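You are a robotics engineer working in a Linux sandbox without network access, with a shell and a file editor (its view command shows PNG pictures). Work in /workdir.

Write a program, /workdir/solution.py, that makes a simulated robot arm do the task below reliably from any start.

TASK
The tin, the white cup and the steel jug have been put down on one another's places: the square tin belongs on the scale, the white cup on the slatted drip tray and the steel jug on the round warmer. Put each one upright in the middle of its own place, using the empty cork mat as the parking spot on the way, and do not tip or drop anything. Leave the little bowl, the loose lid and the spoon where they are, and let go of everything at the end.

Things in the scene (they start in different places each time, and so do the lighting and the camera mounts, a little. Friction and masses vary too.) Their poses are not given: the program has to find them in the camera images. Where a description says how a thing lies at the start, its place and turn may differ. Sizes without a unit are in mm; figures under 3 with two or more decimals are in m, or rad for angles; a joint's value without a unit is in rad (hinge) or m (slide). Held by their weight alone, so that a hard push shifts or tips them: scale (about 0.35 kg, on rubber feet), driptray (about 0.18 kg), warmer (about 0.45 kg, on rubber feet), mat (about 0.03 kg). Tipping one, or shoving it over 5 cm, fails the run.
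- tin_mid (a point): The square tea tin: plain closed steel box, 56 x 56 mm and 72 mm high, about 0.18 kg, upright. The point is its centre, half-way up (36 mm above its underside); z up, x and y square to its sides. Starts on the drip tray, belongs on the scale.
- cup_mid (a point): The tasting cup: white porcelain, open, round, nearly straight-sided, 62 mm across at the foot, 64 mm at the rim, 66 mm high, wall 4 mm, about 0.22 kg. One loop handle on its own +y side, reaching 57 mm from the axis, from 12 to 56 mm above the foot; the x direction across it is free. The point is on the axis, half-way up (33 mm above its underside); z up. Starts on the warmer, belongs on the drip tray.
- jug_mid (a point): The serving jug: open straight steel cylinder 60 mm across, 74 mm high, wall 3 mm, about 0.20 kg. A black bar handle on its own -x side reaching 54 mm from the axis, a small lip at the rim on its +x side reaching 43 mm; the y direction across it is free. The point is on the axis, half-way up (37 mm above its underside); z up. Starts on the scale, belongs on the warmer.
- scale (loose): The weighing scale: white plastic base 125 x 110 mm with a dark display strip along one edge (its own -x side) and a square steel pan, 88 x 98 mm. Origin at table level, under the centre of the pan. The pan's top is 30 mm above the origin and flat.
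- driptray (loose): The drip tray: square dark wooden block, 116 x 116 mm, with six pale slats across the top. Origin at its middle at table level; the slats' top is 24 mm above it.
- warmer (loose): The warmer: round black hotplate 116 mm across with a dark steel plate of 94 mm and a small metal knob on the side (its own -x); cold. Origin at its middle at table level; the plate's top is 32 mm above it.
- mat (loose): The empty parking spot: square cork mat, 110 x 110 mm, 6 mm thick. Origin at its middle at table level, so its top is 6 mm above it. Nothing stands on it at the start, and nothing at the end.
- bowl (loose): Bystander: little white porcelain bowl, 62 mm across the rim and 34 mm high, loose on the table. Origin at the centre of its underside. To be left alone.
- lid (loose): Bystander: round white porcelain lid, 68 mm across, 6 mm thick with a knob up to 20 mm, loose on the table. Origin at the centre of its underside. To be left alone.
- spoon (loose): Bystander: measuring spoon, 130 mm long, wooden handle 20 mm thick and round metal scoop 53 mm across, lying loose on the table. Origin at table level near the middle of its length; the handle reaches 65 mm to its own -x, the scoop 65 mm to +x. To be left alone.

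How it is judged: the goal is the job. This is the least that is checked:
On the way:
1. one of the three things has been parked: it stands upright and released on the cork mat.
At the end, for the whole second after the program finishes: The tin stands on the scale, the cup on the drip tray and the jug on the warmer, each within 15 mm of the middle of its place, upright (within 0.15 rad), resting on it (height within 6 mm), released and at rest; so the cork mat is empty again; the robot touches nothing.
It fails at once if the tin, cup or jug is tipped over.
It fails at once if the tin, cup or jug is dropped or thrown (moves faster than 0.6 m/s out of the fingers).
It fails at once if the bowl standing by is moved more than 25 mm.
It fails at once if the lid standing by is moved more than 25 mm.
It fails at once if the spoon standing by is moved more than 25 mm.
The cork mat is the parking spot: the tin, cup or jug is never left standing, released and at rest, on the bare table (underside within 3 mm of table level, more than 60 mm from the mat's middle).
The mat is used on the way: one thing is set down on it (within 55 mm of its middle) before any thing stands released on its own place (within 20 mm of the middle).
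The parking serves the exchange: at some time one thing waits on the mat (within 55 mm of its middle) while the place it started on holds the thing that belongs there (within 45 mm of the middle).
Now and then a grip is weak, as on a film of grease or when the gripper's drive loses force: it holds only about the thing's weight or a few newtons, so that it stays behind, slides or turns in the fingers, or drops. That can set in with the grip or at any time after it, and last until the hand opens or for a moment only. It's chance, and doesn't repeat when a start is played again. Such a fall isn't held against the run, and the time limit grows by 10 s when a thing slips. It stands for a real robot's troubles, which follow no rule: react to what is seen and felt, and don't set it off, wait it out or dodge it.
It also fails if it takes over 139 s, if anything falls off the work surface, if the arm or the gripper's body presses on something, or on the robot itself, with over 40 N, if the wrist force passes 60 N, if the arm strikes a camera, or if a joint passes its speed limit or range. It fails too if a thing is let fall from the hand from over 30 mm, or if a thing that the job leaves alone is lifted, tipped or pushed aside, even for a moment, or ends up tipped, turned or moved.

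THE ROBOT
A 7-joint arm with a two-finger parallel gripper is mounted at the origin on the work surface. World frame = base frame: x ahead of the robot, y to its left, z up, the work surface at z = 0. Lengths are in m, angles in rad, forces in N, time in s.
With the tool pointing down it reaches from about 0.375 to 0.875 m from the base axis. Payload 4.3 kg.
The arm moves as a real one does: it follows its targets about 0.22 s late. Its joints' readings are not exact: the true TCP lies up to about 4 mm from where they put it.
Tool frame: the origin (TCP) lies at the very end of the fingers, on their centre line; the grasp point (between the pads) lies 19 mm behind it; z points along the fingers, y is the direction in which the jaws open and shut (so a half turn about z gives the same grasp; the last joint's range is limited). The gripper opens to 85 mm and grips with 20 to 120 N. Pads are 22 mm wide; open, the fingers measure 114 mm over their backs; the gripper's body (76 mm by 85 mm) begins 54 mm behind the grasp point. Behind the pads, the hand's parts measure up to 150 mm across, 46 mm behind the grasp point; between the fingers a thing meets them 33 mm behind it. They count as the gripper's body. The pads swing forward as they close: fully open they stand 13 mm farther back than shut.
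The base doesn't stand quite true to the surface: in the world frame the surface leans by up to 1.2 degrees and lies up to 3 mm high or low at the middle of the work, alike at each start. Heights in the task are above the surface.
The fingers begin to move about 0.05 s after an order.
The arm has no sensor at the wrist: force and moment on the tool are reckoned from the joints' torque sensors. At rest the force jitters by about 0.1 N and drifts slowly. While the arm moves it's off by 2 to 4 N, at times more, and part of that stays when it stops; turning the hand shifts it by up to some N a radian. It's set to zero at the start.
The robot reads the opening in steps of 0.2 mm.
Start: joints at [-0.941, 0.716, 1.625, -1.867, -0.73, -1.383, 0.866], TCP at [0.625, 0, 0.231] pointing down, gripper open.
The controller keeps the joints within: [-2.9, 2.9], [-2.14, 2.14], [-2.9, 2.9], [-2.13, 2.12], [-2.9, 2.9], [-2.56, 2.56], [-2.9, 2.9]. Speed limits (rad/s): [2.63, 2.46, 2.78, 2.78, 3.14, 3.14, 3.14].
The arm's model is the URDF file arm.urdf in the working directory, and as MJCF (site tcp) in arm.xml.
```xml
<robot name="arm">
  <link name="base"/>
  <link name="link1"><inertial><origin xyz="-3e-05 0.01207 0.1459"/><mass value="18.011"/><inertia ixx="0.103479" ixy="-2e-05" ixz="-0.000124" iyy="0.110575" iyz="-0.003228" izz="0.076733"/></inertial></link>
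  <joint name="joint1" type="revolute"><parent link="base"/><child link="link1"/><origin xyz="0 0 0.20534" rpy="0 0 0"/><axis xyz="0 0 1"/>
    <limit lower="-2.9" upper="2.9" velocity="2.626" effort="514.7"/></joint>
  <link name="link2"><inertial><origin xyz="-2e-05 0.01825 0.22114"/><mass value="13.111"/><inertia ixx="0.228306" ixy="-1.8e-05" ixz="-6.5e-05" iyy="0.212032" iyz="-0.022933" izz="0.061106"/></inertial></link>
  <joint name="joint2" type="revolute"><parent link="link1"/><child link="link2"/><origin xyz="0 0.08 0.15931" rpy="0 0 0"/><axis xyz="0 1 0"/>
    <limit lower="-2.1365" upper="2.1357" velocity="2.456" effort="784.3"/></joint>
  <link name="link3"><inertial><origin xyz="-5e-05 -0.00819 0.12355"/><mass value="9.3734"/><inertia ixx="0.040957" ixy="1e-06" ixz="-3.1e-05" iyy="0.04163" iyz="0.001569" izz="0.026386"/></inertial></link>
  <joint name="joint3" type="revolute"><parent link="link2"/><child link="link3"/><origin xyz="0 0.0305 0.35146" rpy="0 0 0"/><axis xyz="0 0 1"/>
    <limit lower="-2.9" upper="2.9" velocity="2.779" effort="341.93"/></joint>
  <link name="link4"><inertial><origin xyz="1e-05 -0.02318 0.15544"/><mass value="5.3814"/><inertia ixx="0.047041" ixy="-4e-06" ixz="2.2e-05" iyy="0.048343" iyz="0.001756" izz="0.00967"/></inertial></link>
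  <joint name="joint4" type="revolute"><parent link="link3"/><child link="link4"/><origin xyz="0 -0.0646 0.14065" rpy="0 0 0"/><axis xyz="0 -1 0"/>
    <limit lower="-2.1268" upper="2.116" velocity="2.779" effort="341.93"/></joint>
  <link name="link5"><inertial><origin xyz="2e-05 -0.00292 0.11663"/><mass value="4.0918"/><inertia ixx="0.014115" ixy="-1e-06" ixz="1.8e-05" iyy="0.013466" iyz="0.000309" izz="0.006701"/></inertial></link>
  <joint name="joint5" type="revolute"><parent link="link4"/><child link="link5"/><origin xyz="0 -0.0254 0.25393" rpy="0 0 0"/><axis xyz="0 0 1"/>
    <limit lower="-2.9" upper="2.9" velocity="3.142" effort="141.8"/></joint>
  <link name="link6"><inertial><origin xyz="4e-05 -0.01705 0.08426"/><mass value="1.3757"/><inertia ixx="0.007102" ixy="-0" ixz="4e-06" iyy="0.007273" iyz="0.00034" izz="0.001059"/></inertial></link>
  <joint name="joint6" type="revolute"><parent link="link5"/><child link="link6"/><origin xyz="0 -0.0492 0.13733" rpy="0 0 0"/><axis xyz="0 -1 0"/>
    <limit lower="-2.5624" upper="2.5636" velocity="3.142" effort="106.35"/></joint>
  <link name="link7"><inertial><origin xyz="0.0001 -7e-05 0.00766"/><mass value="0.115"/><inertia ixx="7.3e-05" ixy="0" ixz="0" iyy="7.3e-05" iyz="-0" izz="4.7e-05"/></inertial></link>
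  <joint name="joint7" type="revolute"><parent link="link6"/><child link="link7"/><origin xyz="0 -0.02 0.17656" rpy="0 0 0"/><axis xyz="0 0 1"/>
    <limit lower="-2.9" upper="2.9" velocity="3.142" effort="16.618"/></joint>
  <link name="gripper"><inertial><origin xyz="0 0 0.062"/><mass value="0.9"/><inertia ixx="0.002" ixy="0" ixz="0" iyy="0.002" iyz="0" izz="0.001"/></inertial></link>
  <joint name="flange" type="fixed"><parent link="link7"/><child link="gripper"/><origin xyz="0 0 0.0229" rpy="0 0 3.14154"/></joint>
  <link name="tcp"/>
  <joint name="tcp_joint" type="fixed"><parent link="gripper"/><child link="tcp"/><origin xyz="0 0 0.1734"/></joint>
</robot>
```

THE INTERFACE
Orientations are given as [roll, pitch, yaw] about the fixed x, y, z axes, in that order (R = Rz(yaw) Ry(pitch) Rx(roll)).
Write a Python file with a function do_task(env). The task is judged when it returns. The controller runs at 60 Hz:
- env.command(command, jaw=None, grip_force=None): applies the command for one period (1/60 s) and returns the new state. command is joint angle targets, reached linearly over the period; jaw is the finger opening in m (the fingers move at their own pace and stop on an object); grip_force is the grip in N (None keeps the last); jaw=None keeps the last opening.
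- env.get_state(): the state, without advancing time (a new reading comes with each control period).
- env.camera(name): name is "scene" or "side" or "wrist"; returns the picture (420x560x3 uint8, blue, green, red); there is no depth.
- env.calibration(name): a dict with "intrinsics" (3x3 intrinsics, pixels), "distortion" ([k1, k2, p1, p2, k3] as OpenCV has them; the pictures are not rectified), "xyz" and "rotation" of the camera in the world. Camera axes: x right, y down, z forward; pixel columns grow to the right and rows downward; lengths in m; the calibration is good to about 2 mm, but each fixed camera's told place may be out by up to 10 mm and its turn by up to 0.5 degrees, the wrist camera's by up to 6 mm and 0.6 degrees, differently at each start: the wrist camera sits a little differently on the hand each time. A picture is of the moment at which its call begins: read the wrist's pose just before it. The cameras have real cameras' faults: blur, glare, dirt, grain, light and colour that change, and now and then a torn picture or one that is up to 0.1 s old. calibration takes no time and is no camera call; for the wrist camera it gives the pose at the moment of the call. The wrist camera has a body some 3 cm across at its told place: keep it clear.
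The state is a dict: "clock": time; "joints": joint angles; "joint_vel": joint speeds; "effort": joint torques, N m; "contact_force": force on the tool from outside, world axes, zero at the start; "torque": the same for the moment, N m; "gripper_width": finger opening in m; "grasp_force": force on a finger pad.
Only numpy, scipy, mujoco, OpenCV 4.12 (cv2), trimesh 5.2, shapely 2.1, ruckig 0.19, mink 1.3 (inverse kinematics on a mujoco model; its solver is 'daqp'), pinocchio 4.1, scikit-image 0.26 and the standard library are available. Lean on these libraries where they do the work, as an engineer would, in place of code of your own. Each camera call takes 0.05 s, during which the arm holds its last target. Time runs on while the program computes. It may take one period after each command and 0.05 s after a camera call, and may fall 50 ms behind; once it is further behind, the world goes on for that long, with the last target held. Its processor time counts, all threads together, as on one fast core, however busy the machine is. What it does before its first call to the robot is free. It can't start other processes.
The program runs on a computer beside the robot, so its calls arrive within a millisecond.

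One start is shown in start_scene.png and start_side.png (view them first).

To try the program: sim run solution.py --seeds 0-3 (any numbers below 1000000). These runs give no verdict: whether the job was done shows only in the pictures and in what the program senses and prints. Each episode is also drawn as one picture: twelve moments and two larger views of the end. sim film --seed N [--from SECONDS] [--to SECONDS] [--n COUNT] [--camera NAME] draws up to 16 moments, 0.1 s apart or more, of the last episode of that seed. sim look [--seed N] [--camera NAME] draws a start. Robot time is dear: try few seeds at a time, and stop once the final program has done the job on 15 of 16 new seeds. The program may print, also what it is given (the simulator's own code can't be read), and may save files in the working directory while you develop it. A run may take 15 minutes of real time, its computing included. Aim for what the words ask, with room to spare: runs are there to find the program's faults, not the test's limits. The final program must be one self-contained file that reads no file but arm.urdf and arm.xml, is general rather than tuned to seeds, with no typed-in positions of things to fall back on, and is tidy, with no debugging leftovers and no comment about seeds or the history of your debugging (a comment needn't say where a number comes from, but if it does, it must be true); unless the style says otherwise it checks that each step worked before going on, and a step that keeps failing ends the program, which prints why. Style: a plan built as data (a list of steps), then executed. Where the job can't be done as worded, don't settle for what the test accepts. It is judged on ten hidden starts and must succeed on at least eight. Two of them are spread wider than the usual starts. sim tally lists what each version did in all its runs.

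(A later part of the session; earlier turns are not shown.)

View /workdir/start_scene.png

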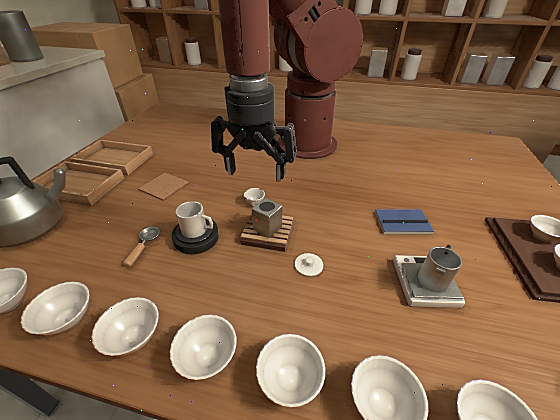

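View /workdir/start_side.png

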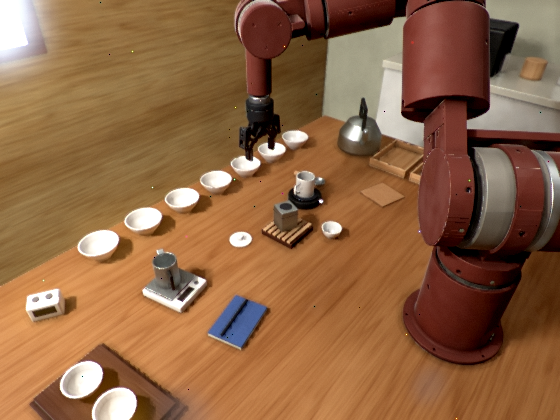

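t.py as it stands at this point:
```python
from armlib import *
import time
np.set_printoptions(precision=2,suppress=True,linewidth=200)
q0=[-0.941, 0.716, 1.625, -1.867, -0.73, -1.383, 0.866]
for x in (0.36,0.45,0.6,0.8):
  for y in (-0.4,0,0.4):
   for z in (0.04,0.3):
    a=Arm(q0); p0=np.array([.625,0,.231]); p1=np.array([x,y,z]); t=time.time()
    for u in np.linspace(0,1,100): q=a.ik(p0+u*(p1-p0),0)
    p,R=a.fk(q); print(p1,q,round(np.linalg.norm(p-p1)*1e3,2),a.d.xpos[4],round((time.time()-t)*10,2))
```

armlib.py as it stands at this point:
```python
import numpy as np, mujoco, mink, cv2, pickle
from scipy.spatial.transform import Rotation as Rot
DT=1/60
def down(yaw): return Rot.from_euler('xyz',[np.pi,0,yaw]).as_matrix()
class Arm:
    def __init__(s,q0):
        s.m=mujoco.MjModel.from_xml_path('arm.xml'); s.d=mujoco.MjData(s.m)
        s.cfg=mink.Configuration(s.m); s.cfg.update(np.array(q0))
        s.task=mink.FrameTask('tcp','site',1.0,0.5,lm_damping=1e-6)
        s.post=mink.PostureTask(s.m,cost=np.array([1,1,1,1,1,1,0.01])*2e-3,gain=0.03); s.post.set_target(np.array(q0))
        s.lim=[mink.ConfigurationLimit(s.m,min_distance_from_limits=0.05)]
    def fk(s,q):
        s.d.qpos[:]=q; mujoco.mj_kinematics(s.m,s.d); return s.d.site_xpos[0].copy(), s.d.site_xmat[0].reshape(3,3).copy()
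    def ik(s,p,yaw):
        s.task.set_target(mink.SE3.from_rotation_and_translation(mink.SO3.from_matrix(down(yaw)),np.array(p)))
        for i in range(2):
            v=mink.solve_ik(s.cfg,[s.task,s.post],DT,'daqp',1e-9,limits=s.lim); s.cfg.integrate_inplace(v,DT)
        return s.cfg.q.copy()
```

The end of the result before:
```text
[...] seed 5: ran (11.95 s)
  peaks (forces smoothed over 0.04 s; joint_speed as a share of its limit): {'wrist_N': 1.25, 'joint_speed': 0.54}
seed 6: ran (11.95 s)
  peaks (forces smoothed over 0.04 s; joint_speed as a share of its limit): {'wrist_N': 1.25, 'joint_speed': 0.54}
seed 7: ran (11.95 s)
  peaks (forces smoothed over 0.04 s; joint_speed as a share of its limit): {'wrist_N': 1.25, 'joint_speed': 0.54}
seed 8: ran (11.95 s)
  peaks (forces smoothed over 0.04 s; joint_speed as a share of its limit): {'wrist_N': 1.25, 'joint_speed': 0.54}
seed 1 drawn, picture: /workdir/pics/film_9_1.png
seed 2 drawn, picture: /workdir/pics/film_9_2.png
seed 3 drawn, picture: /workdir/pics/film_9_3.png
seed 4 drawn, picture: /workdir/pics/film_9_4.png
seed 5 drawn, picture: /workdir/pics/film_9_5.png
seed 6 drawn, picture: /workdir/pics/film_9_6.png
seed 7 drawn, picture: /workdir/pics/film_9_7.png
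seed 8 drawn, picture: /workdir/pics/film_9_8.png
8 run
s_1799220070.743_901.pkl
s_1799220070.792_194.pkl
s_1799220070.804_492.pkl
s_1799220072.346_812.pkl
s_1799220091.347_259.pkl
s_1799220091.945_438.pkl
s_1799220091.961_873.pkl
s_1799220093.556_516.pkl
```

```bash
cd /workdir; cat > t.py <<'E'
import pickle,glob,cv2,numpy as np
np.set_printoptions(precision=4,suppress=True,linewidth=200)
fs=sorted(glob.glob('data/s_*'))
for k in (0,5):
    sh,log=pickle.load(open(fs[k],'rb'))
    im=[s['img'] for s in sh]
    cv2.imwrite(f'm{k}.png',np.vstack([np.hstack(im[i:i+3]) for i in (0,3,6)]))
for f in fs:
    sh,log=pickle.load(open(f,'rb'))
    from scipy.spatial.transform import Rotation as R
    for s in sh[2:4]:
        p,Rt=s['tcp'];c=s['cal'];print(Rt.T@(c['xyz']-p),R.from_matrix(Rt.T@R.from_euler('xyz',c['rotation']).as_matrix()).as_euler('xyz'),c['intrinsics'][0],c['distortion'])
t=np.array([l[0] for l in log]);q=np.array([l[1] for l in log]);j=np.array([l[2] for l in log]);F=np.array([l[3] for l in log])
for i in range(0,110,4): print(round(t[i],3),q[i,0].round(4),j[i,0].round(4),(j[i]-q[i]),F[i])
E
python t.py
```

View /workdir/m0.png

View /workdir/m5.png

```text
[ 0.0812  0.0207 -0.1425] [-0.3215  0.0001  1.5727] [202.4857   0.     281.7211] [0. 0. 0. 0. 0.]
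[ 0.0812  0.0207 -0.1424] [-0.3216  0.      1.5728] [202.4857   0.     281.7211] [0. 0. 0. 0. 0.]
[ 0.0813  0.0207 -0.1425] [-0.3215 -0.      1.5728] [202.4857   0.     281.7211] [0. 0. 0. 0. 0.]
[ 0.0813  0.0207 -0.1425] [-0.3215  0.      1.5727] [202.4857   0.     281.7211] [0. 0. 0. 0. 0.]
[ 0.0813  0.0207 -0.1424] [-0.3215  0.0001  1.5728] [202.4857   0.     281.7211] [0. 0. 0. 0. 0.]
[ 0.0813  0.0207 -0.1424] [-0.3216  0.      1.5728] [202.4857   0.     281.7211] [0. 0. 0. 0. 0.]
[ 0.0813  0.0206 -0.1425] [-0.3215 -0.      1.5727] [202.4857   0.     281.7211] [0. 0. 0. 0. 0.]
[ 0.0813  0.0207 -0.1425] [-0.3215  0.      1.5728] [202.4857   0.     281.7211] [0. 0. 0. 0. 0.]
[ 0.0813  0.0207 -0.1424] [-0.3216  0.      1.5728] [202.4857   0.     281.7211] [0. 0. 0. 0. 0.]
[ 0.0813  0.0207 -0.1424] [-0.3216  0.0001  1.5729] [202.4857   0.     281.7211] [0. 0. 0. 0. 0.]
[ 0.0813  0.0207 -0.1425] [-0.3214  0.      1.5727] [202.4857   0.     281.7211] [0. 0. 0. 0. 0.]
[ 0.0812  0.0206 -0.1424] [-0.3216  0.      1.5728] [202.4857   0.     281.7211] [0. 0. 0. 0. 0.]
[ 0.0813  0.0207 -0.1424] [-0.3215 -0.      1.5728] [202.4857   0.     281.7211] [0. 0. 0. 0. 0.]
[ 0.0813  0.0207 -0.1425] [-0.3215  0.      1.5728] [202.4857   0.     281.7211] [0. 0. 0. 0. 0.]
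[ 0.0813  0.0207 -0.1425] [-0.3215  0.      1.5728] [202.4857   0.     281.7211] [0. 0. 0. 0. 0.]
[ 0.0812  0.0206 -0.1424] [-0.3216 -0.0001  1.5727] [202.4857   0.     281.7211] [0. 0. 0. 0. 0.]
0.167 -0.9417 -0.9414 [ 0.0003  0.0004 -0.0003  0.0009  0.0004 -0.0008 -0.0006] [-0.0543  0.0215 -0.0876]
0.233 -0.9412 -0.9414 [-0.0002  0.0004 -0.0004  0.0007  0.0003 -0.0006 -0.0011] [ 0.0174 -0.0892 -0.0134]
0.3 -0.9376 -0.9413 [-0.0038  0.0005 -0.001  -0.0004  0.0001  0.0006 -0.0044] [ 0.1718  0.0871 -0.0989]
0.367 -0.9289 -0.9414 [-0.0125  0.0004 -0.0026 -0.0032 -0.0007  0.0036 -0.0122] [ 0.2428  0.018  -0.0539]
0.433 -0.9139 -0.9411 [-0.0272  0.0003 -0.0049 -0.0083 -0.0018  0.0089 -0.0234] [ 0.8863  0.408  -0.3742]
0.5 -0.8919 -0.938 [-0.0461 -0.0001 -0.0078 -0.0165 -0.0029  0.0169 -0.0366] [ 0.8765 -0.6891 -1.2062]
0.567 -0.863 -0.9296 [-0.0666 -0.0011 -0.0102 -0.0274 -0.0037  0.0257 -0.0505] [ 0.1544 -1.2456  0.2133]
0.633 -0.8277 -0.9144 [-0.0867 -0.003  -0.0103 -0.0388 -0.0038  0.0323 -0.0634] [-0.3219 -1.9771 -0.7621]
0.7 -0.7873 -0.8922 [-0.1049 -0.0062 -0.0077 -0.0497 -0.0026  0.0391 -0.0736] [ 1.0673 -1.1626 -0.6002]
0.767 -0.7434 -0.8638 [-0.1204 -0.0106 -0.0034 -0.0605  0.0001  0.0469 -0.0802] [-0.0948 -0.269  -0.5647]
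0.833 -0.6983 -0.83 [-0.1317 -0.0162  0.0012 -0.0713  0.0041  0.0533 -0.0823] [ 0.4218 -1.0981 -1.4327]
0.9 -0.6545 -0.7916 [-0.1371 -0.0212  0.0055 -0.0801  0.0093  0.0572 -0.0801] [ 0.0903 -0.9049 -0.611 ]
0.967 -0.6144 -0.7497 [-0.1353 -0.0245  0.0097 -0.0848  0.0149  0.0582 -0.074 ] [ 0.4731 -0.4735  0.0863]
1.033 -0.5802 -0.7065 [-0.1263 -0.0255  0.0138 -0.0841  0.02    0.0562 -0.065 ] [ 0.3265 -0.3092  0.1537]
1.1 -0.5537 -0.6638 [-0.1101 -0.0245  0.0167 -0.0774  0.0209  0.0509 -0.0541] [ 0.3972  0.2701 -0.683 ]
1.167 -0.5356 -0.6243 [-0.0887 -0.0218  0.0165 -0.0654  0.0187  0.043  -0.0425] [ 0.707   0.1113 -0.8395]
1.233 -0.5256 -0.5899 [-0.0642 -0.0179  0.014  -0.0499  0.0156  0.0332 -0.0311] [ 0.9109  0.2533 -0.3909]
1.3 -0.522 -0.5623 [-0.0402 -0.0135  0.0107 -0.0335  0.0123  0.0232 -0.021 ] [ 1.0896  0.7944 -0.7263]
1.367 -0.5217 -0.5423 [-0.0206 -0.0097  0.0079 -0.0196  0.009   0.0147 -0.0128] [0.6834 1.1045 0.1731]
1.433 -0.5217 -0.5305 [-0.0088 -0.0068  0.0058 -0.0107  0.0059  0.0087 -0.0074] [-0.1195  0.2812 -0.3067]
1.5 -0.5217 -0.5255 [-0.0038 -0.0046  0.004  -0.0063  0.0036  0.005  -0.0042] [-0.1143  0.0981 -0.6062]
1.567 -0.5217 -0.5248 [-0.0031 -0.0031  0.0025 -0.0046  0.0022  0.003  -0.0023] [-0.4358 -0.2007 -0.0192]
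1.633 -0.5217 -0.5248 [-0.003  -0.002   0.0013 -0.0037  0.0016  0.0017 -0.0013] [0.423  1.4627 0.253 ]
1.7 -0.5217 -0.5248 [-0.003  -0.0014  0.0007 -0.003   0.0012  0.001  -0.0007] [0.3372 1.9042 0.5344]
1.767 -0.5217 -0.5248 [-0.0031 -0.001   0.0006 -0.0021  0.0008  0.0006 -0.0004] [0.1342 1.9247 0.8345]
1.833 -0.5217 -0.5248 [-0.0031 -0.0007  0.0006 -0.0012  0.0006  0.0004 -0.0002] [-0.3856  1.8424  0.5945]
1.95 -0.5218 -0.5246 [-0.0028 -0.0005  0.0004 -0.0004  0.0003  0.0002 -0.0002] [-0.5035  1.6871  0.404 ]
2.017 -0.5233 -0.5241 [-0.0007  0.0008 -0.0011  0.0026 -0.0009 -0.001  -0.0016] [-0.2177  1.543   0.4408]
```

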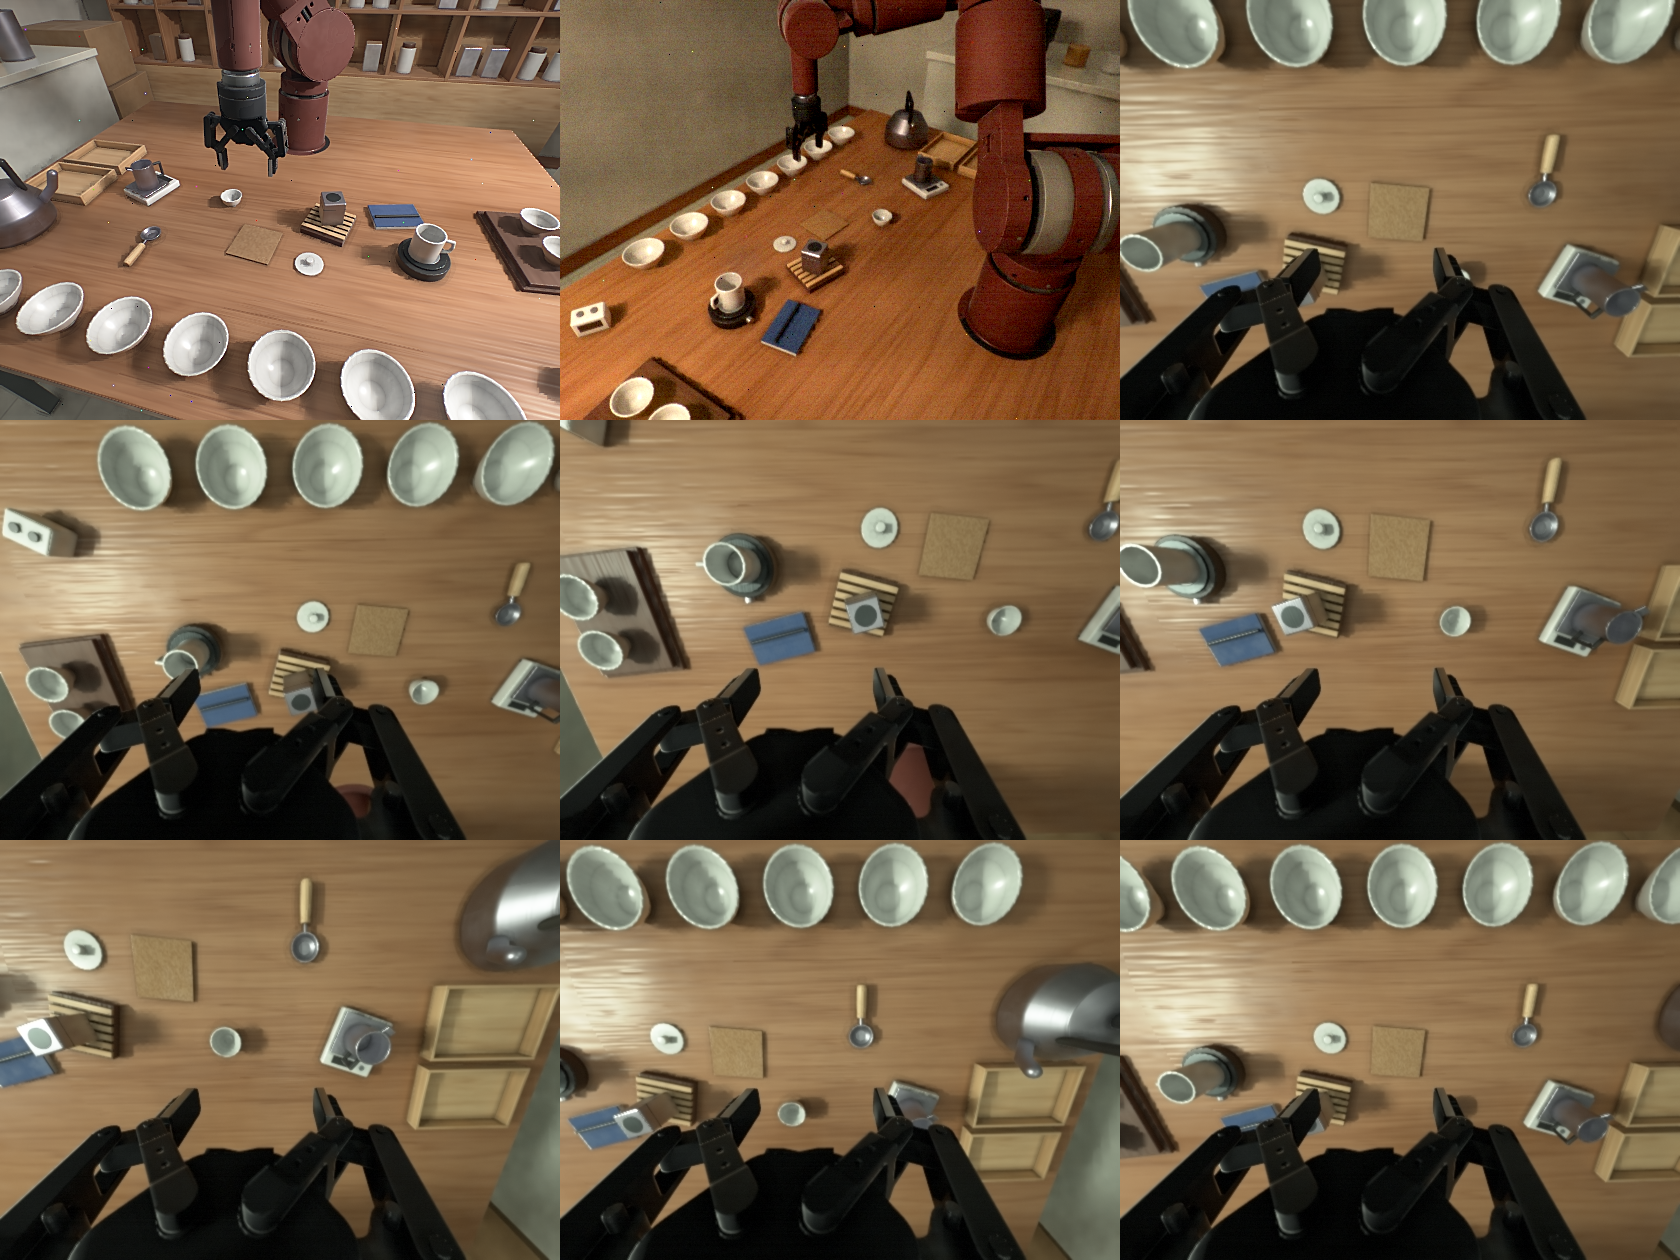

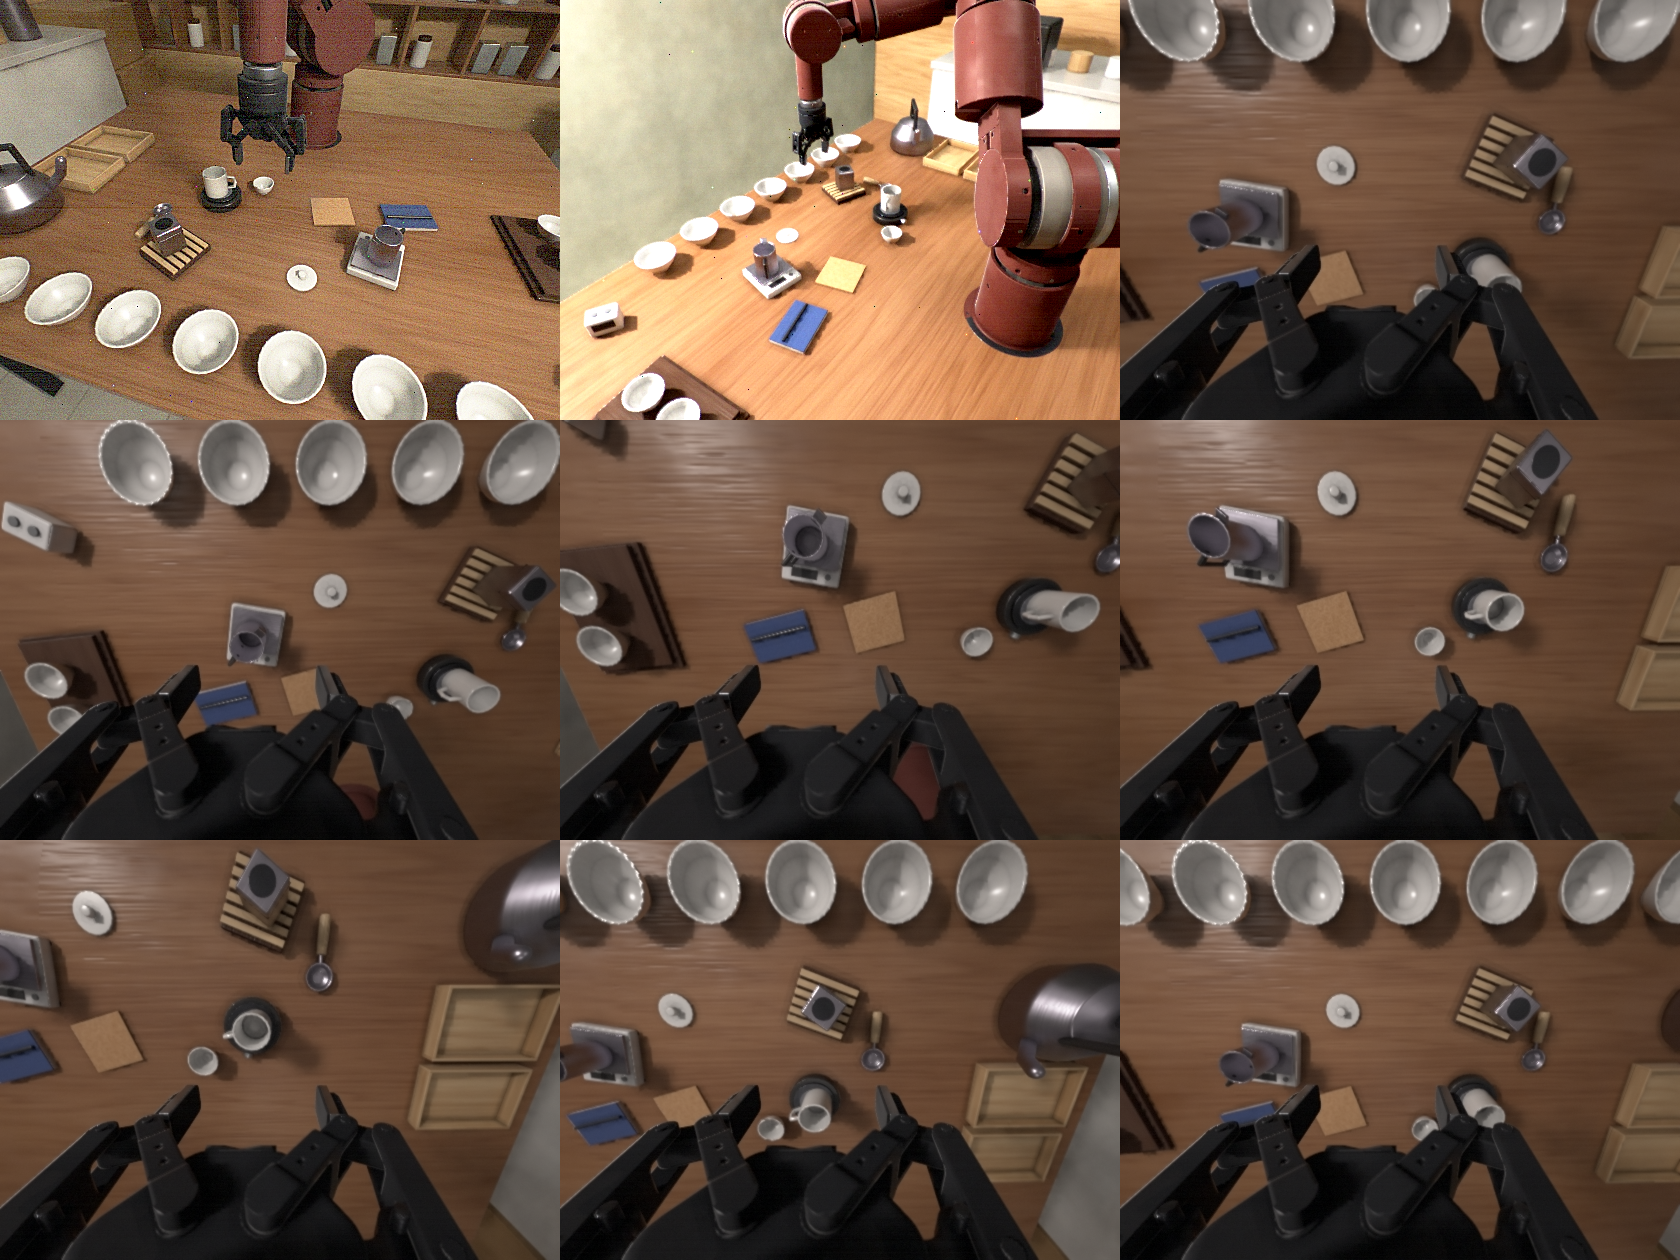

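```bash
cd /workdir; cat > t.py <<'E'
import pickle,glob,cv2,numpy as np
from scipy.spatial.transform import Rotation as R
fs=sorted(glob.glob('data/s_*'))
xs=np.arange(.85,.3,-.0015); ys=np.arange(.55,-.55,-.0015)
X,Y=np.meshgrid(xs,ys,indexing='ij')
out=[]
for f in fs:
    sh,log=pickle.load(open(f,'rb'))
    acc=0;W=0
    for s in sh[2:]:
        c=s['cal'];Rc=R.from_euler('xyz',c['rotation']).as_matrix()
        P=(np.dstack([X,Y,0*X+.02])-c['xyz'])@Rc; K=c['intrinsics']
        u=(P[...,0]/P[...,2]*K[0,0]+K[0,2]).astype('f4');v=(P[...,1]/P[...,2]*K[1,1]+K[1,2]).astype('f4')
        w=((u>0)&(u<559)&(v>0)&(v<245))/(1e-3+np.hypot(X-c['xyz'][0],Y-c['xyz'][1]))**8
        acc=acc+cv2.remap(s['img'],u,v,1)*w[...,None];W=W+w
    o=(acc/(W[...,None]+1e-9)).astype('u1')
    for x in np.arange(.4,.81,.1): cv2.line(o,(0,int((.85-x)/.0015)),(999,int((.85-x)/.0015)),(0,255,0),1) if 0 else cv2.putText(o,f'{x:.1f}-',(0,int((.85-x)/.0015)+4),0,.4,(0,255,0))
    for y in np.arange(-.4,.41,.1): cv2.putText(o,f'|{y:.1f}',(int((.55-y)/.0015),360),0,.4,(0,255,0))
    out.append(o)
cv2.imwrite('m.png',np.vstack([np.hstack(out[i:i+2]) for i in (0,2,4,6)]))
E
python t.py
```

View /workdir/m.png

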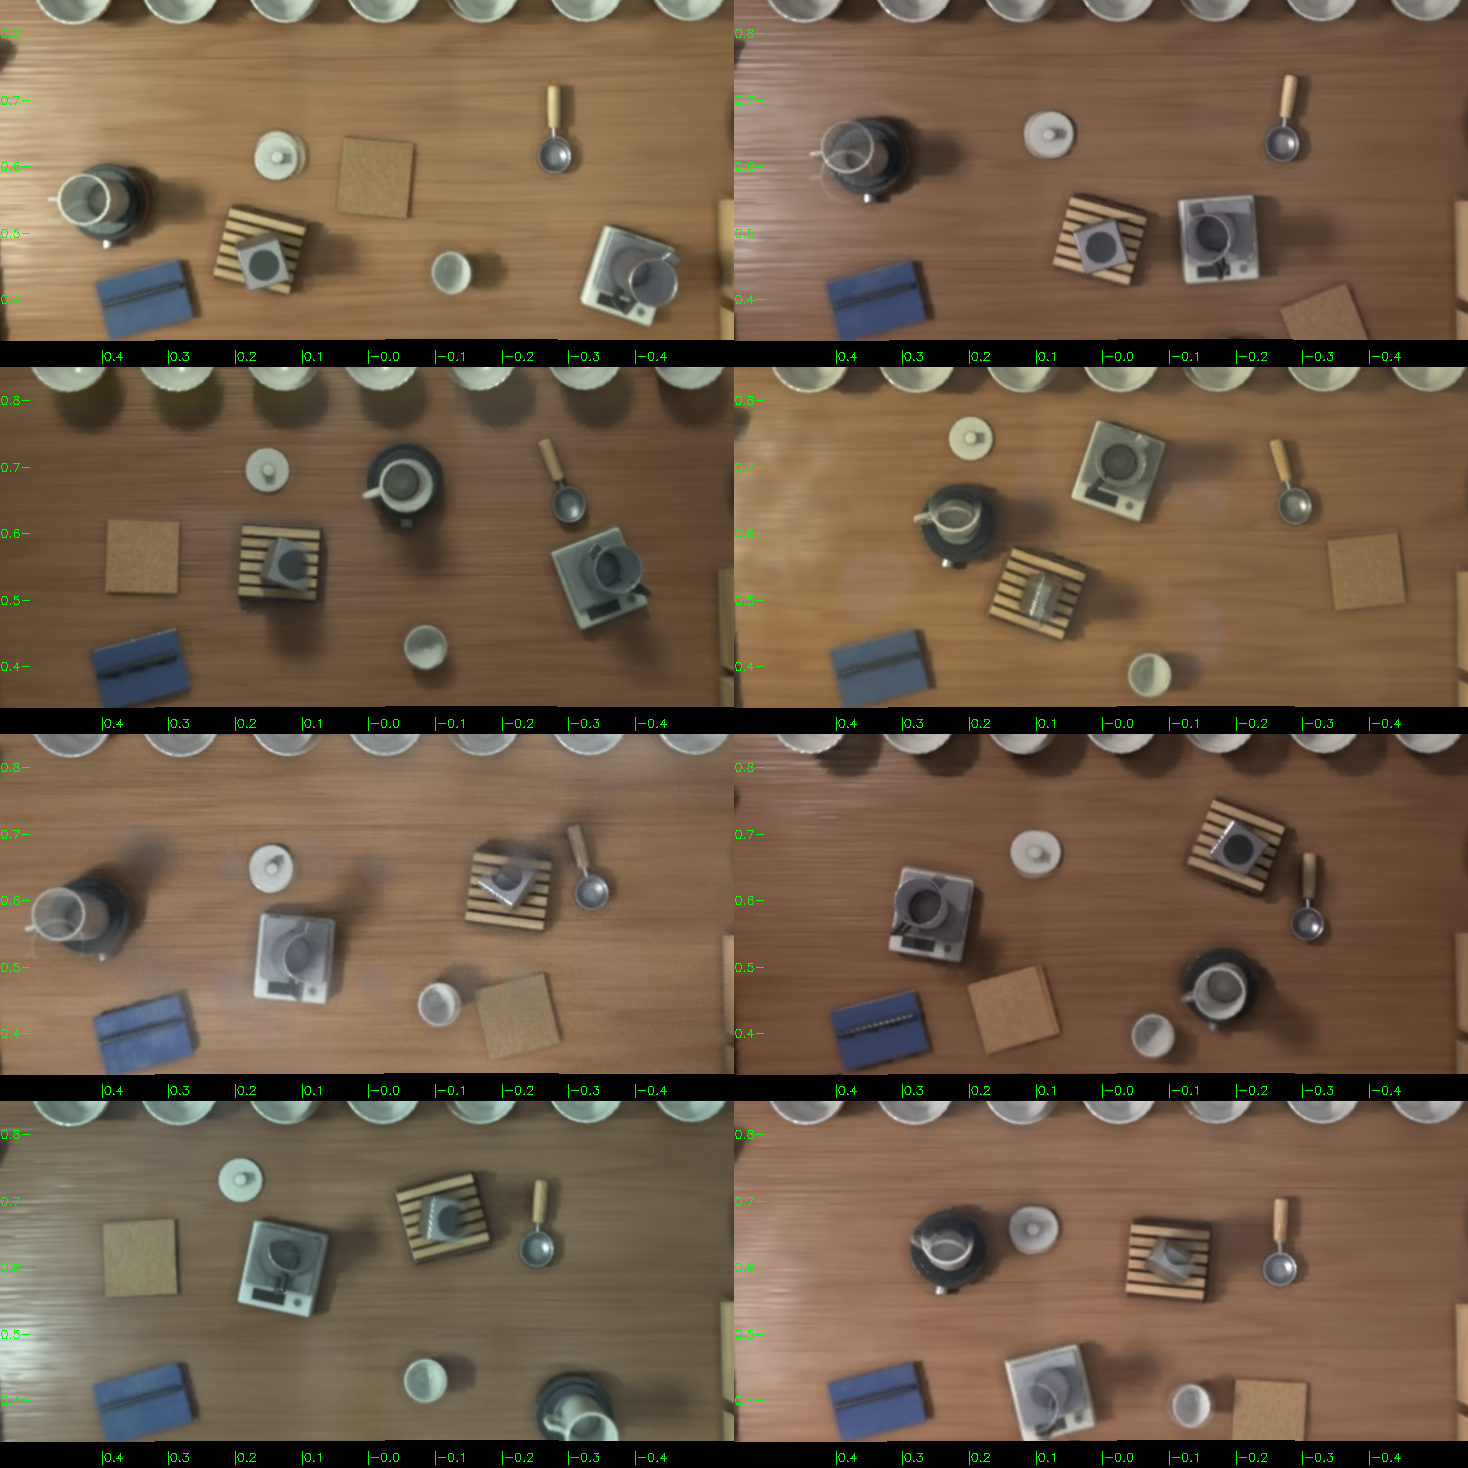

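```bash
cd /workdir; cat > coarse.py <<'E'
import pickle,glob,cv2,numpy as np,time
from scipy.spatial.transform import Rotation as Rot
CELL=.003
xs=np.arange(.15,.88,CELL); ys=np.arange(-.62,.62,CELL)
X,Y=np.meshgrid(xs,ys,indexing='ij')
def top(views,z):
    acc=0;col=0;W=1e-9
    for s in views:
        c=s['cal'];Rc=Rot.from_euler('xyz',c['rotation']).as_matrix()
        P=(np.dstack([X,Y,0*X+z])-c['xyz'])@Rc; K=c['intrinsics']
        u=(P[...,0]/P[...,2]*K[0,0]+K[0,2]).astype('f4');v=(P[...,1]/P[...,2]*K[1,1]+K[1,2]).astype('f4')
        w=((u>3)&(u<556)&(v>3)&(v<243)&(P[...,2]>0))/(1+(np.hypot(X-c['xyz'][0],Y-c['xyz'][1])/.15)**2)**2
        L=np.log(cv2.GaussianBlur(s['img'],(0,0),.7).astype('f4')+12)
        m=L.mean(2); L=np.dstack([m,2.5*(L[...,2]-L[...,0]),2.5*(L[...,1]-m)])
        o=cv2.remap(L,u,v,1,borderMode=cv2.BORDER_REPLICATE)
        g=cv2.Sobel(o,cv2.CV_32F,0,1)/8+1j*cv2.Sobel(o,cv2.CV_32F,1,0)/8
        t=(g*g).sum(2); t=t/(abs(t)+.025**2)
        acc=acc+t*w;col=col+o*w[...,None];W=W+w
    return (acc/W).astype('c8'),(col/W[...,None]).astype('f4')
def rect(a,b,cx=0):
    P=[];N=[]
    for s in(-1,1):
        for t in np.linspace(-.9,.9,20): P+=[(cx+s*a/2,t*b/2),(cx+t*a/2,s*b/2)];N+=[0,np.pi/2]
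    return np.array(P),np.array(N)
def circ(r):
    a=np.linspace(0,2*np.pi,60,endpoint=False);return np.c_[np.cos(a),np.sin(a)]*r,a
def corr(f,tm,yaws):
    best=np.full(X.shape,-9.,'f4');arg=np.zeros(X.shape)
    for y in yaws:
        P=(tm[0][:,0]+1j*tm[0][:,1])*np.exp(1j*y)/CELL
        k=np.zeros((71,71),'c8');np.add.at(k,(np.rint(P.real).astype(int)+35,np.rint(P.imag).astype(int)+35),np.exp(2j*(tm[1]+y))/len(P))
        s=cv2.filter2D(f.real.copy(),-1,k.real.copy())+cv2.filter2D(f.imag.copy(),-1,k.imag.copy())
        arg[s>best]=y;best=np.maximum(best,s)
    return best,arg
if __name__=='__main__':
  out=[]
  for f in sorted(glob.glob('data/s_*')):
    sh,log=pickle.load(open(f,'rb'));t=time.time()
    f0,c0=top(sh[2:],.006);f1,c1=top(sh[2:],.022);f2,c2=top(sh[2:],.1)
    q=np.arange(0,np.pi/2,.1)
    maps=[corr(f0,rect(.11,.11),q)[0],corr(f1,circ(.057),[0])[0],corr(f1,rect(.125,.11),np.arange(0,np.pi,.1))[0],corr(f2,circ(.03),[0])[0],corr(f2,circ(.019),[0])[0]]
    print(time.time()-t,[round(float(m.max()),2) for m in maps])
    out.append(np.hstack([np.clip(m*255,0,255).astype('u1')[::-1,::-1] for m in [abs(f1)]+maps[:4]]))
  cv2.imwrite('m.png',np.vstack(out))
E
python coarse.py
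```

View /workdir/m.png

```text
1.5989108085632324 [0.81, 0.79, 0.81, 0.95, 0.95]
1.6097135543823242 [0.72, 0.73, 0.93, 0.91, 0.97]
1.4530601501464844 [0.93, 0.86, 0.86, 0.92, 0.97]
1.4619534015655518 [0.88, 0.83, 0.91, 0.9, 0.95]
1.591970443725586 [0.82, 0.62, 0.9, 0.92, 0.97]
1.5633411407470703 [0.97, 0.87, 0.93, 0.88, 0.89]
1.6254630088806152 [0.87, 0.68, 0.89, 0.75, 0.95]
1.638505458831787 [0.64, 0.88, 0.88, 0.91, 0.96]
```

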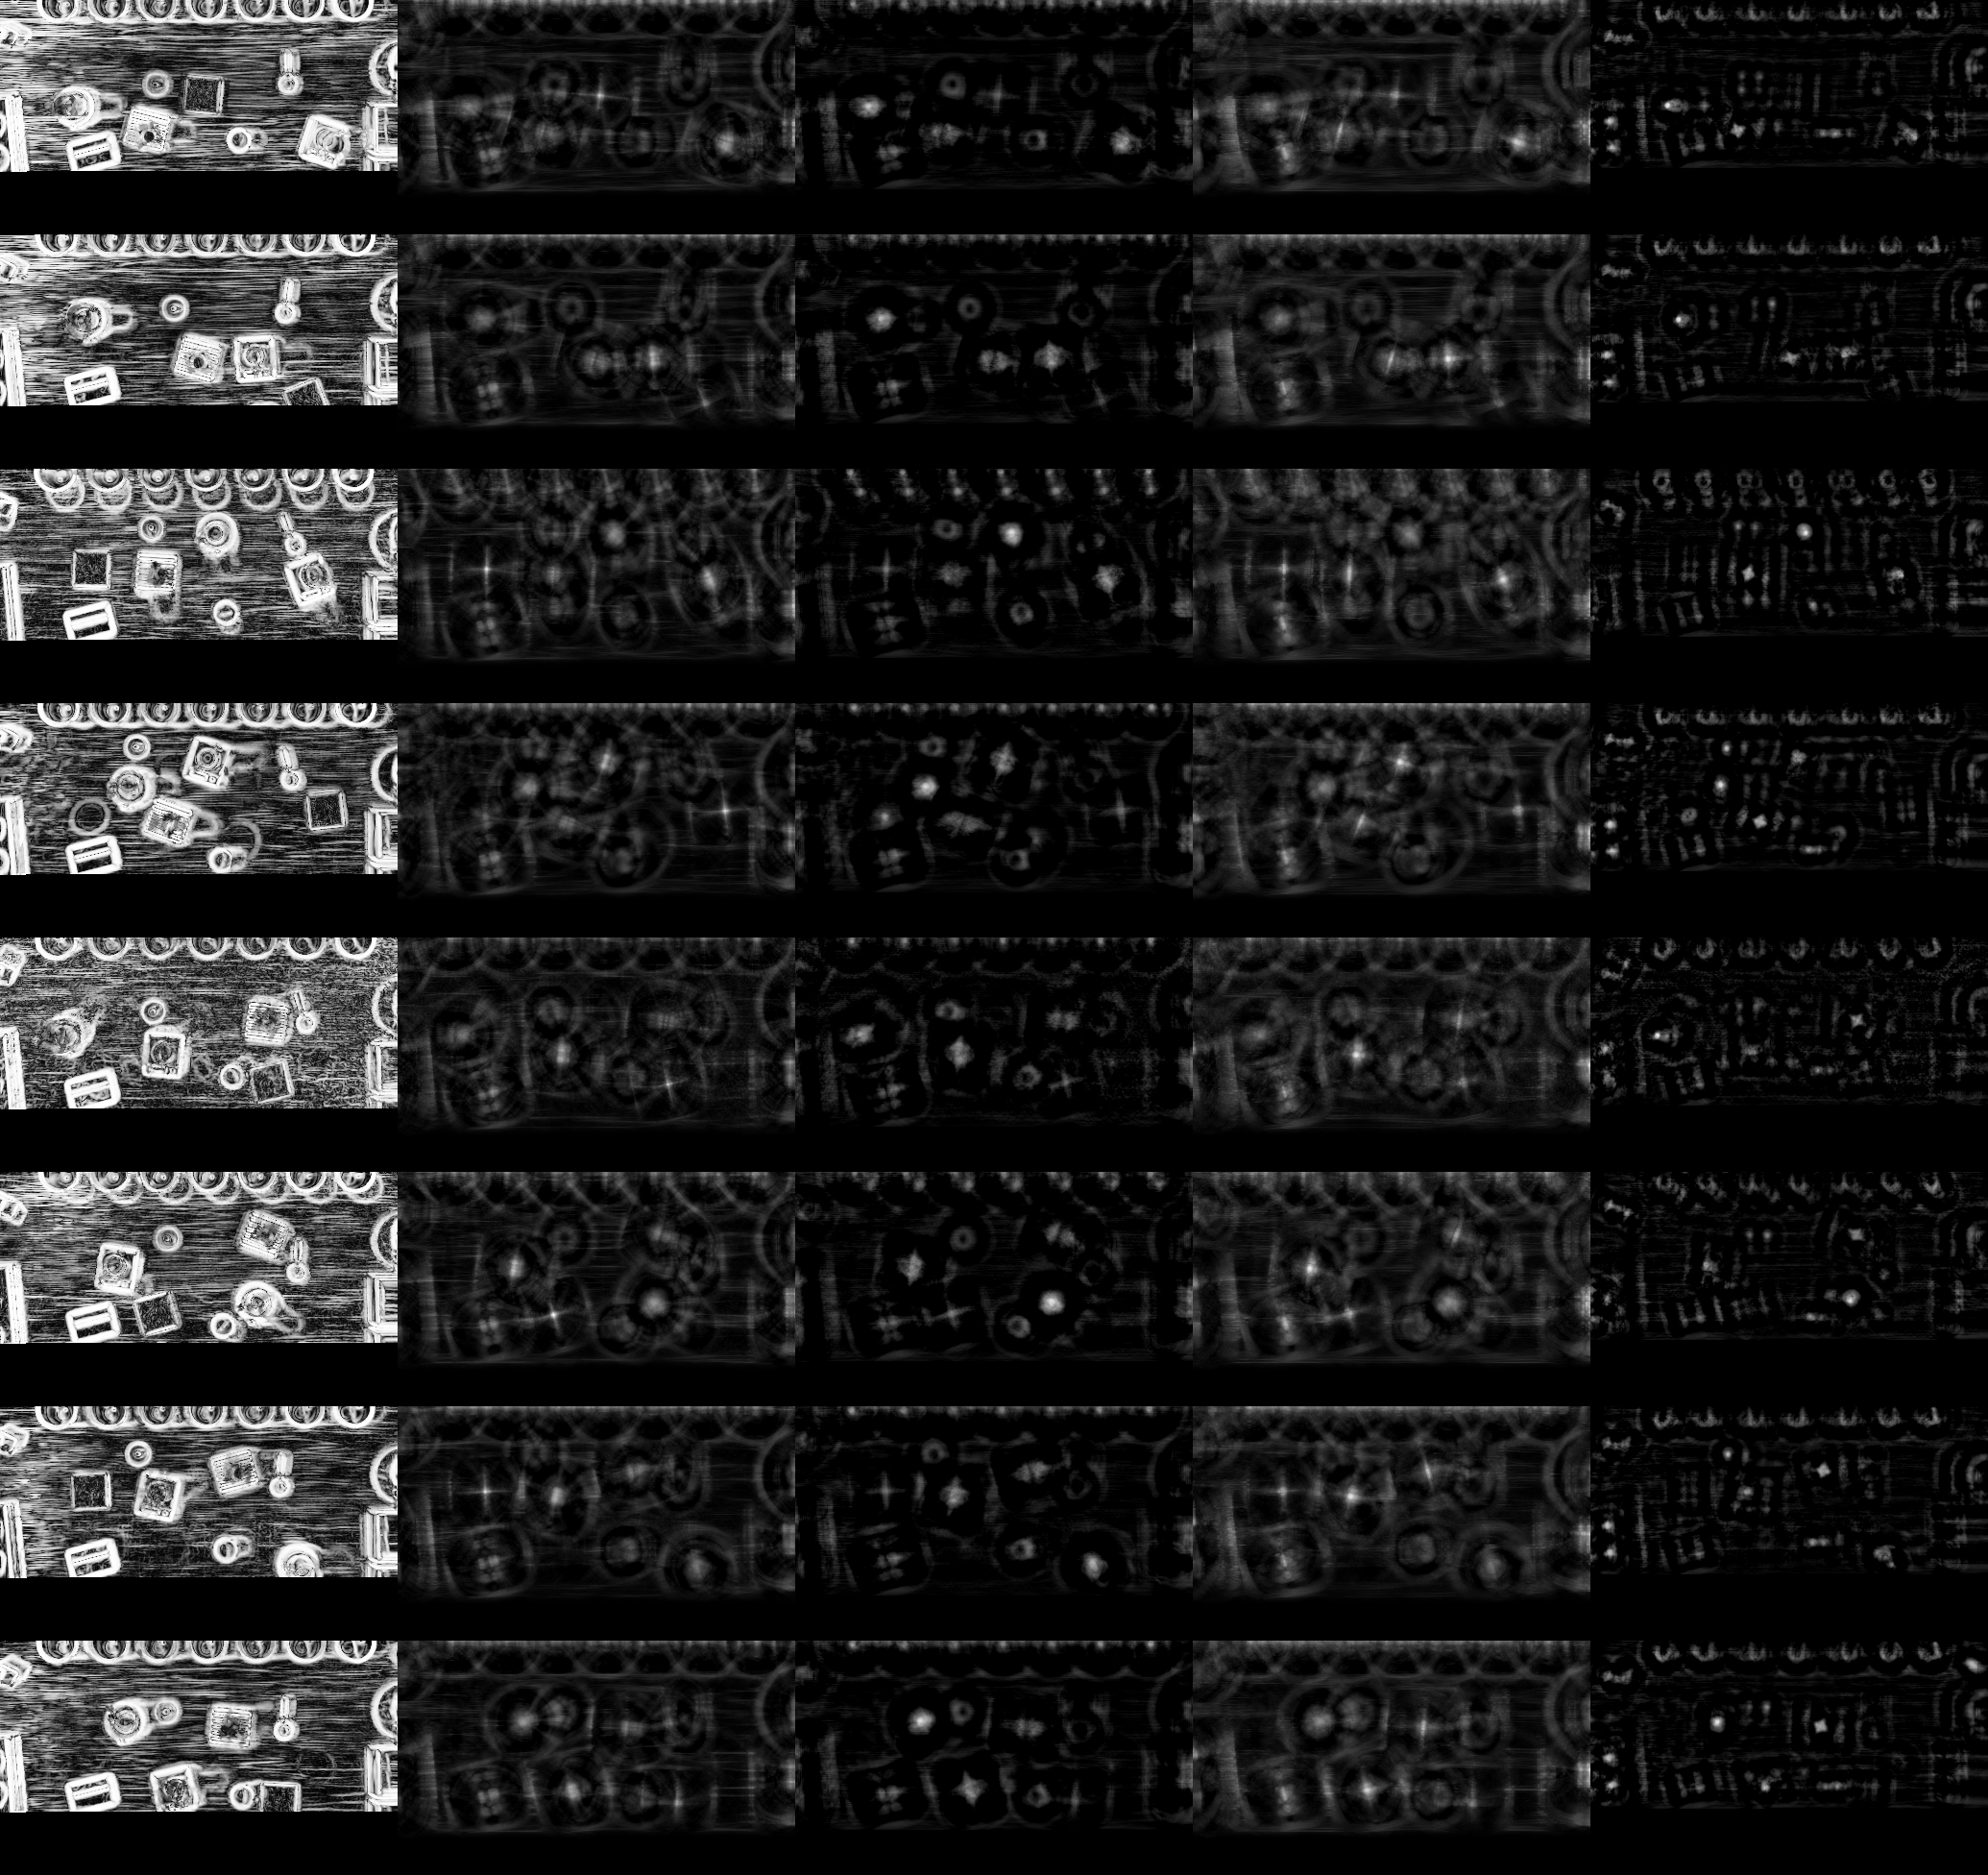

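```bash
cd /workdir; cat > t.py <<'E'
from armlib import *
from scipy.optimize import minimize
np.set_printoptions(precision=2,suppress=True,linewidth=200)
a=Arm([0]*7)
for z in (.035,.08,.17):
 for j3 in (1.6,1.0,.5,0,-.3,-.6,-.9,-1.2,-1.6):
  o=[]
  for sg in (1,-1):
    def con(q):
        p,R=a.fk(q); return [p[1],p[2]-z,R[0,2],R[1,2],q[2]-j3,R[1,0]]
    r=minimize(lambda q:sg*a.fk(q)[0][0],[-.5*j3,.8,j3,-1.7,-.6*j3,-.9,0],constraints=dict(type='eq',fun=con),bounds=[(-2.8,2.8),(0,2.1),(-2.8,2.8),(-2.09,-.5),(-2.8,2.8),(-2.5,0),(-2.9,2.9)])
    o+=[round(abs(r.fun),3),r.x]
  print(z,j3,*o)
E
python t.py
```

```text
0.035 1.6 0.608 [-0.92  1.17  1.6  -2.09 -1.2  -1.4   1.14] 0.905 [-0.27  1.42  1.6  -0.5  -1.52 -1.72  0.24]
0.035 1.0 0.578 [-0.64  0.75  1.   -2.09 -0.9  -0.82  0.92] 0.895 [-0.18  1.31  1.   -0.5  -0.95 -1.55  0.24]
0.035 0.5 0.527 [-0.29  0.62  0.5  -2.09 -0.55 -0.56  0.61] 0.878 [-0.06  1.28  0.5  -0.5  -0.48 -1.42  0.17]
0.035 0 0.452 [ 0.11  0.62  0.   -2.09 -0.   -0.43  0.11] 0.857 [ 0.06  1.3  -0.   -0.5   0.   -1.34  0.06]
0.035 -0.3 0.399 [ 0.33  0.68 -0.3  -2.09  0.46 -0.43 -0.33] 0.844 [ 0.12  1.34 -0.3  -0.5   0.3  -1.32 -0.03]
0.035 -0.6 0.354 [ 0.52  0.8  -0.6  -2.09  0.91 -0.54 -0.77] 0.833 [ 0.16  1.4  -0.6  -0.5   0.61 -1.33 -0.12]
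0.035 -0.9 0.326 [ 0.66  1.   -0.9  -2.09  1.26 -0.76 -1.1 ] 0.824 [ 0.19  1.46 -0.9  -0.5   0.92 -1.37 -0.2 ]
0.035 -1.2 0.314 [ 0.73  1.3  -1.2  -2.09  1.5  -1.12 -1.3 ] 0.819 [ 0.2   1.54 -1.2  -0.5   1.23 -1.43 -0.27]
0.035 -1.6 0.316 [ 0.66  1.76 -1.6  -2.09  1.72 -1.69 -1.42] 0.818 [ 0.17  1.63 -1.6  -0.5   1.63 -1.53 -0.33]
0.08 1.6 0.601 [-0.93  1.02  1.6  -2.09 -1.07 -1.33  1.1 ] 0.901 [-0.27  1.36  1.6  -0.5  -1.5  -1.77  0.24]
0.08 1.0 0.567 [-0.64  0.63  1.   -2.09 -0.74 -0.83  0.81] 0.891 [-0.18  1.26  1.   -0.5  -0.93 -1.59  0.24]
0.08 0.5 0.515 [-0.29  0.52  0.5  -2.09 -0.42 -0.63  0.5 ] 0.874 [-0.06  1.22  0.5  -0.5  -0.47 -1.47  0.17]
0.08 0 0.446 [ 0.11  0.52 -0.   -2.09 -0.   -0.53  0.11] 0.853 [ 0.06  1.25 -0.   -0.5  -0.   -1.39  0.06]
0.08 -0.3 0.4 [ 0.34  0.57 -0.3  -2.09  0.33 -0.52 -0.2 ] 0.841 [ 0.12  1.29 -0.3  -0.5   0.29 -1.38 -0.03]
0.08 -0.6 0.357 [ 0.55  0.68 -0.6  -2.09  0.7  -0.58 -0.55] 0.829 [ 0.16  1.34 -0.6  -0.5   0.59 -1.38 -0.11]
0.08 -0.9 0.325 [ 0.7   0.86 -0.9  -2.09  1.06 -0.75 -0.9 ] 0.821 [ 0.19  1.41 -0.9  -0.5   0.9  -1.42 -0.2 ]
0.08 -1.2 0.309 [ 0.76  1.14 -1.2  -2.09  1.34 -1.06 -1.18] 0.815 [ 0.2   1.48 -1.2  -0.5   1.2  -1.47 -0.27]
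0.08 -1.6 0.309 [ 0.67  1.61 -1.6  -2.09  1.59 -1.62 -1.42] 0.814 [ 0.17  1.58 -1.6  -0.5   1.6  -1.58 -0.33]
0.17 1.6 0.573 [-0.99  0.69  1.6  -2.09 -0.76 -1.2   0.95] 0.888 [-0.27  1.26  1.6  -0.5  -1.44 -1.86  0.25]
0.17 1.0 0.53 [-0.66  0.39  1.   -2.09 -0.42 -0.88  0.58] 0.877 [-0.18  1.15  1.   -0.5  -0.89 -1.69  0.24]
0.17 0.5 0.478 [-0.29  0.31  0.5  -2.09 -0.21 -0.79  0.34] 0.86 [-0.06  1.12  0.5  -0.5  -0.45 -1.58  0.17]
0.17 0 0.418 [ 0.12  0.31  0.   -2.09  0.   -0.74  0.12] 0.839 [ 0.06  1.14  0.   -0.5  -0.   -1.5   0.06]
0.17 -0.3 0.381 [ 0.37  0.35 -0.3  -2.09  0.15 -0.72 -0.02] 0.827 [ 0.12  1.18 -0.3  -0.5   0.28 -1.48 -0.02]
0.17 -0.6 0.346 [ 0.63  0.42 -0.6  -2.09  0.35 -0.73 -0.2 ] 0.816 [ 0.17  1.23 -0.6  -0.5   0.56 -1.49 -0.11]
0.17 -0.9 0.312 [ 0.83  0.56 -0.9  -2.09  0.63 -0.79 -0.46] 0.807 [ 0.2   1.3  -0.9  -0.5   0.86 -1.52 -0.19]
0.17 -1.2 0.286 [ 0.92  0.81 -1.2  -2.09  0.96 -0.96 -0.82] 0.801 [ 0.2   1.37 -1.2  -0.5   1.15 -1.57 -0.26]
0.17 -1.6 0.277 [ 0.77  1.29 -1.6  -2.09  1.31 -1.46 -1.31] 0.8 [ 0.17  1.47 -1.6  -0.5   1.55 -1.67 -0.33]
```

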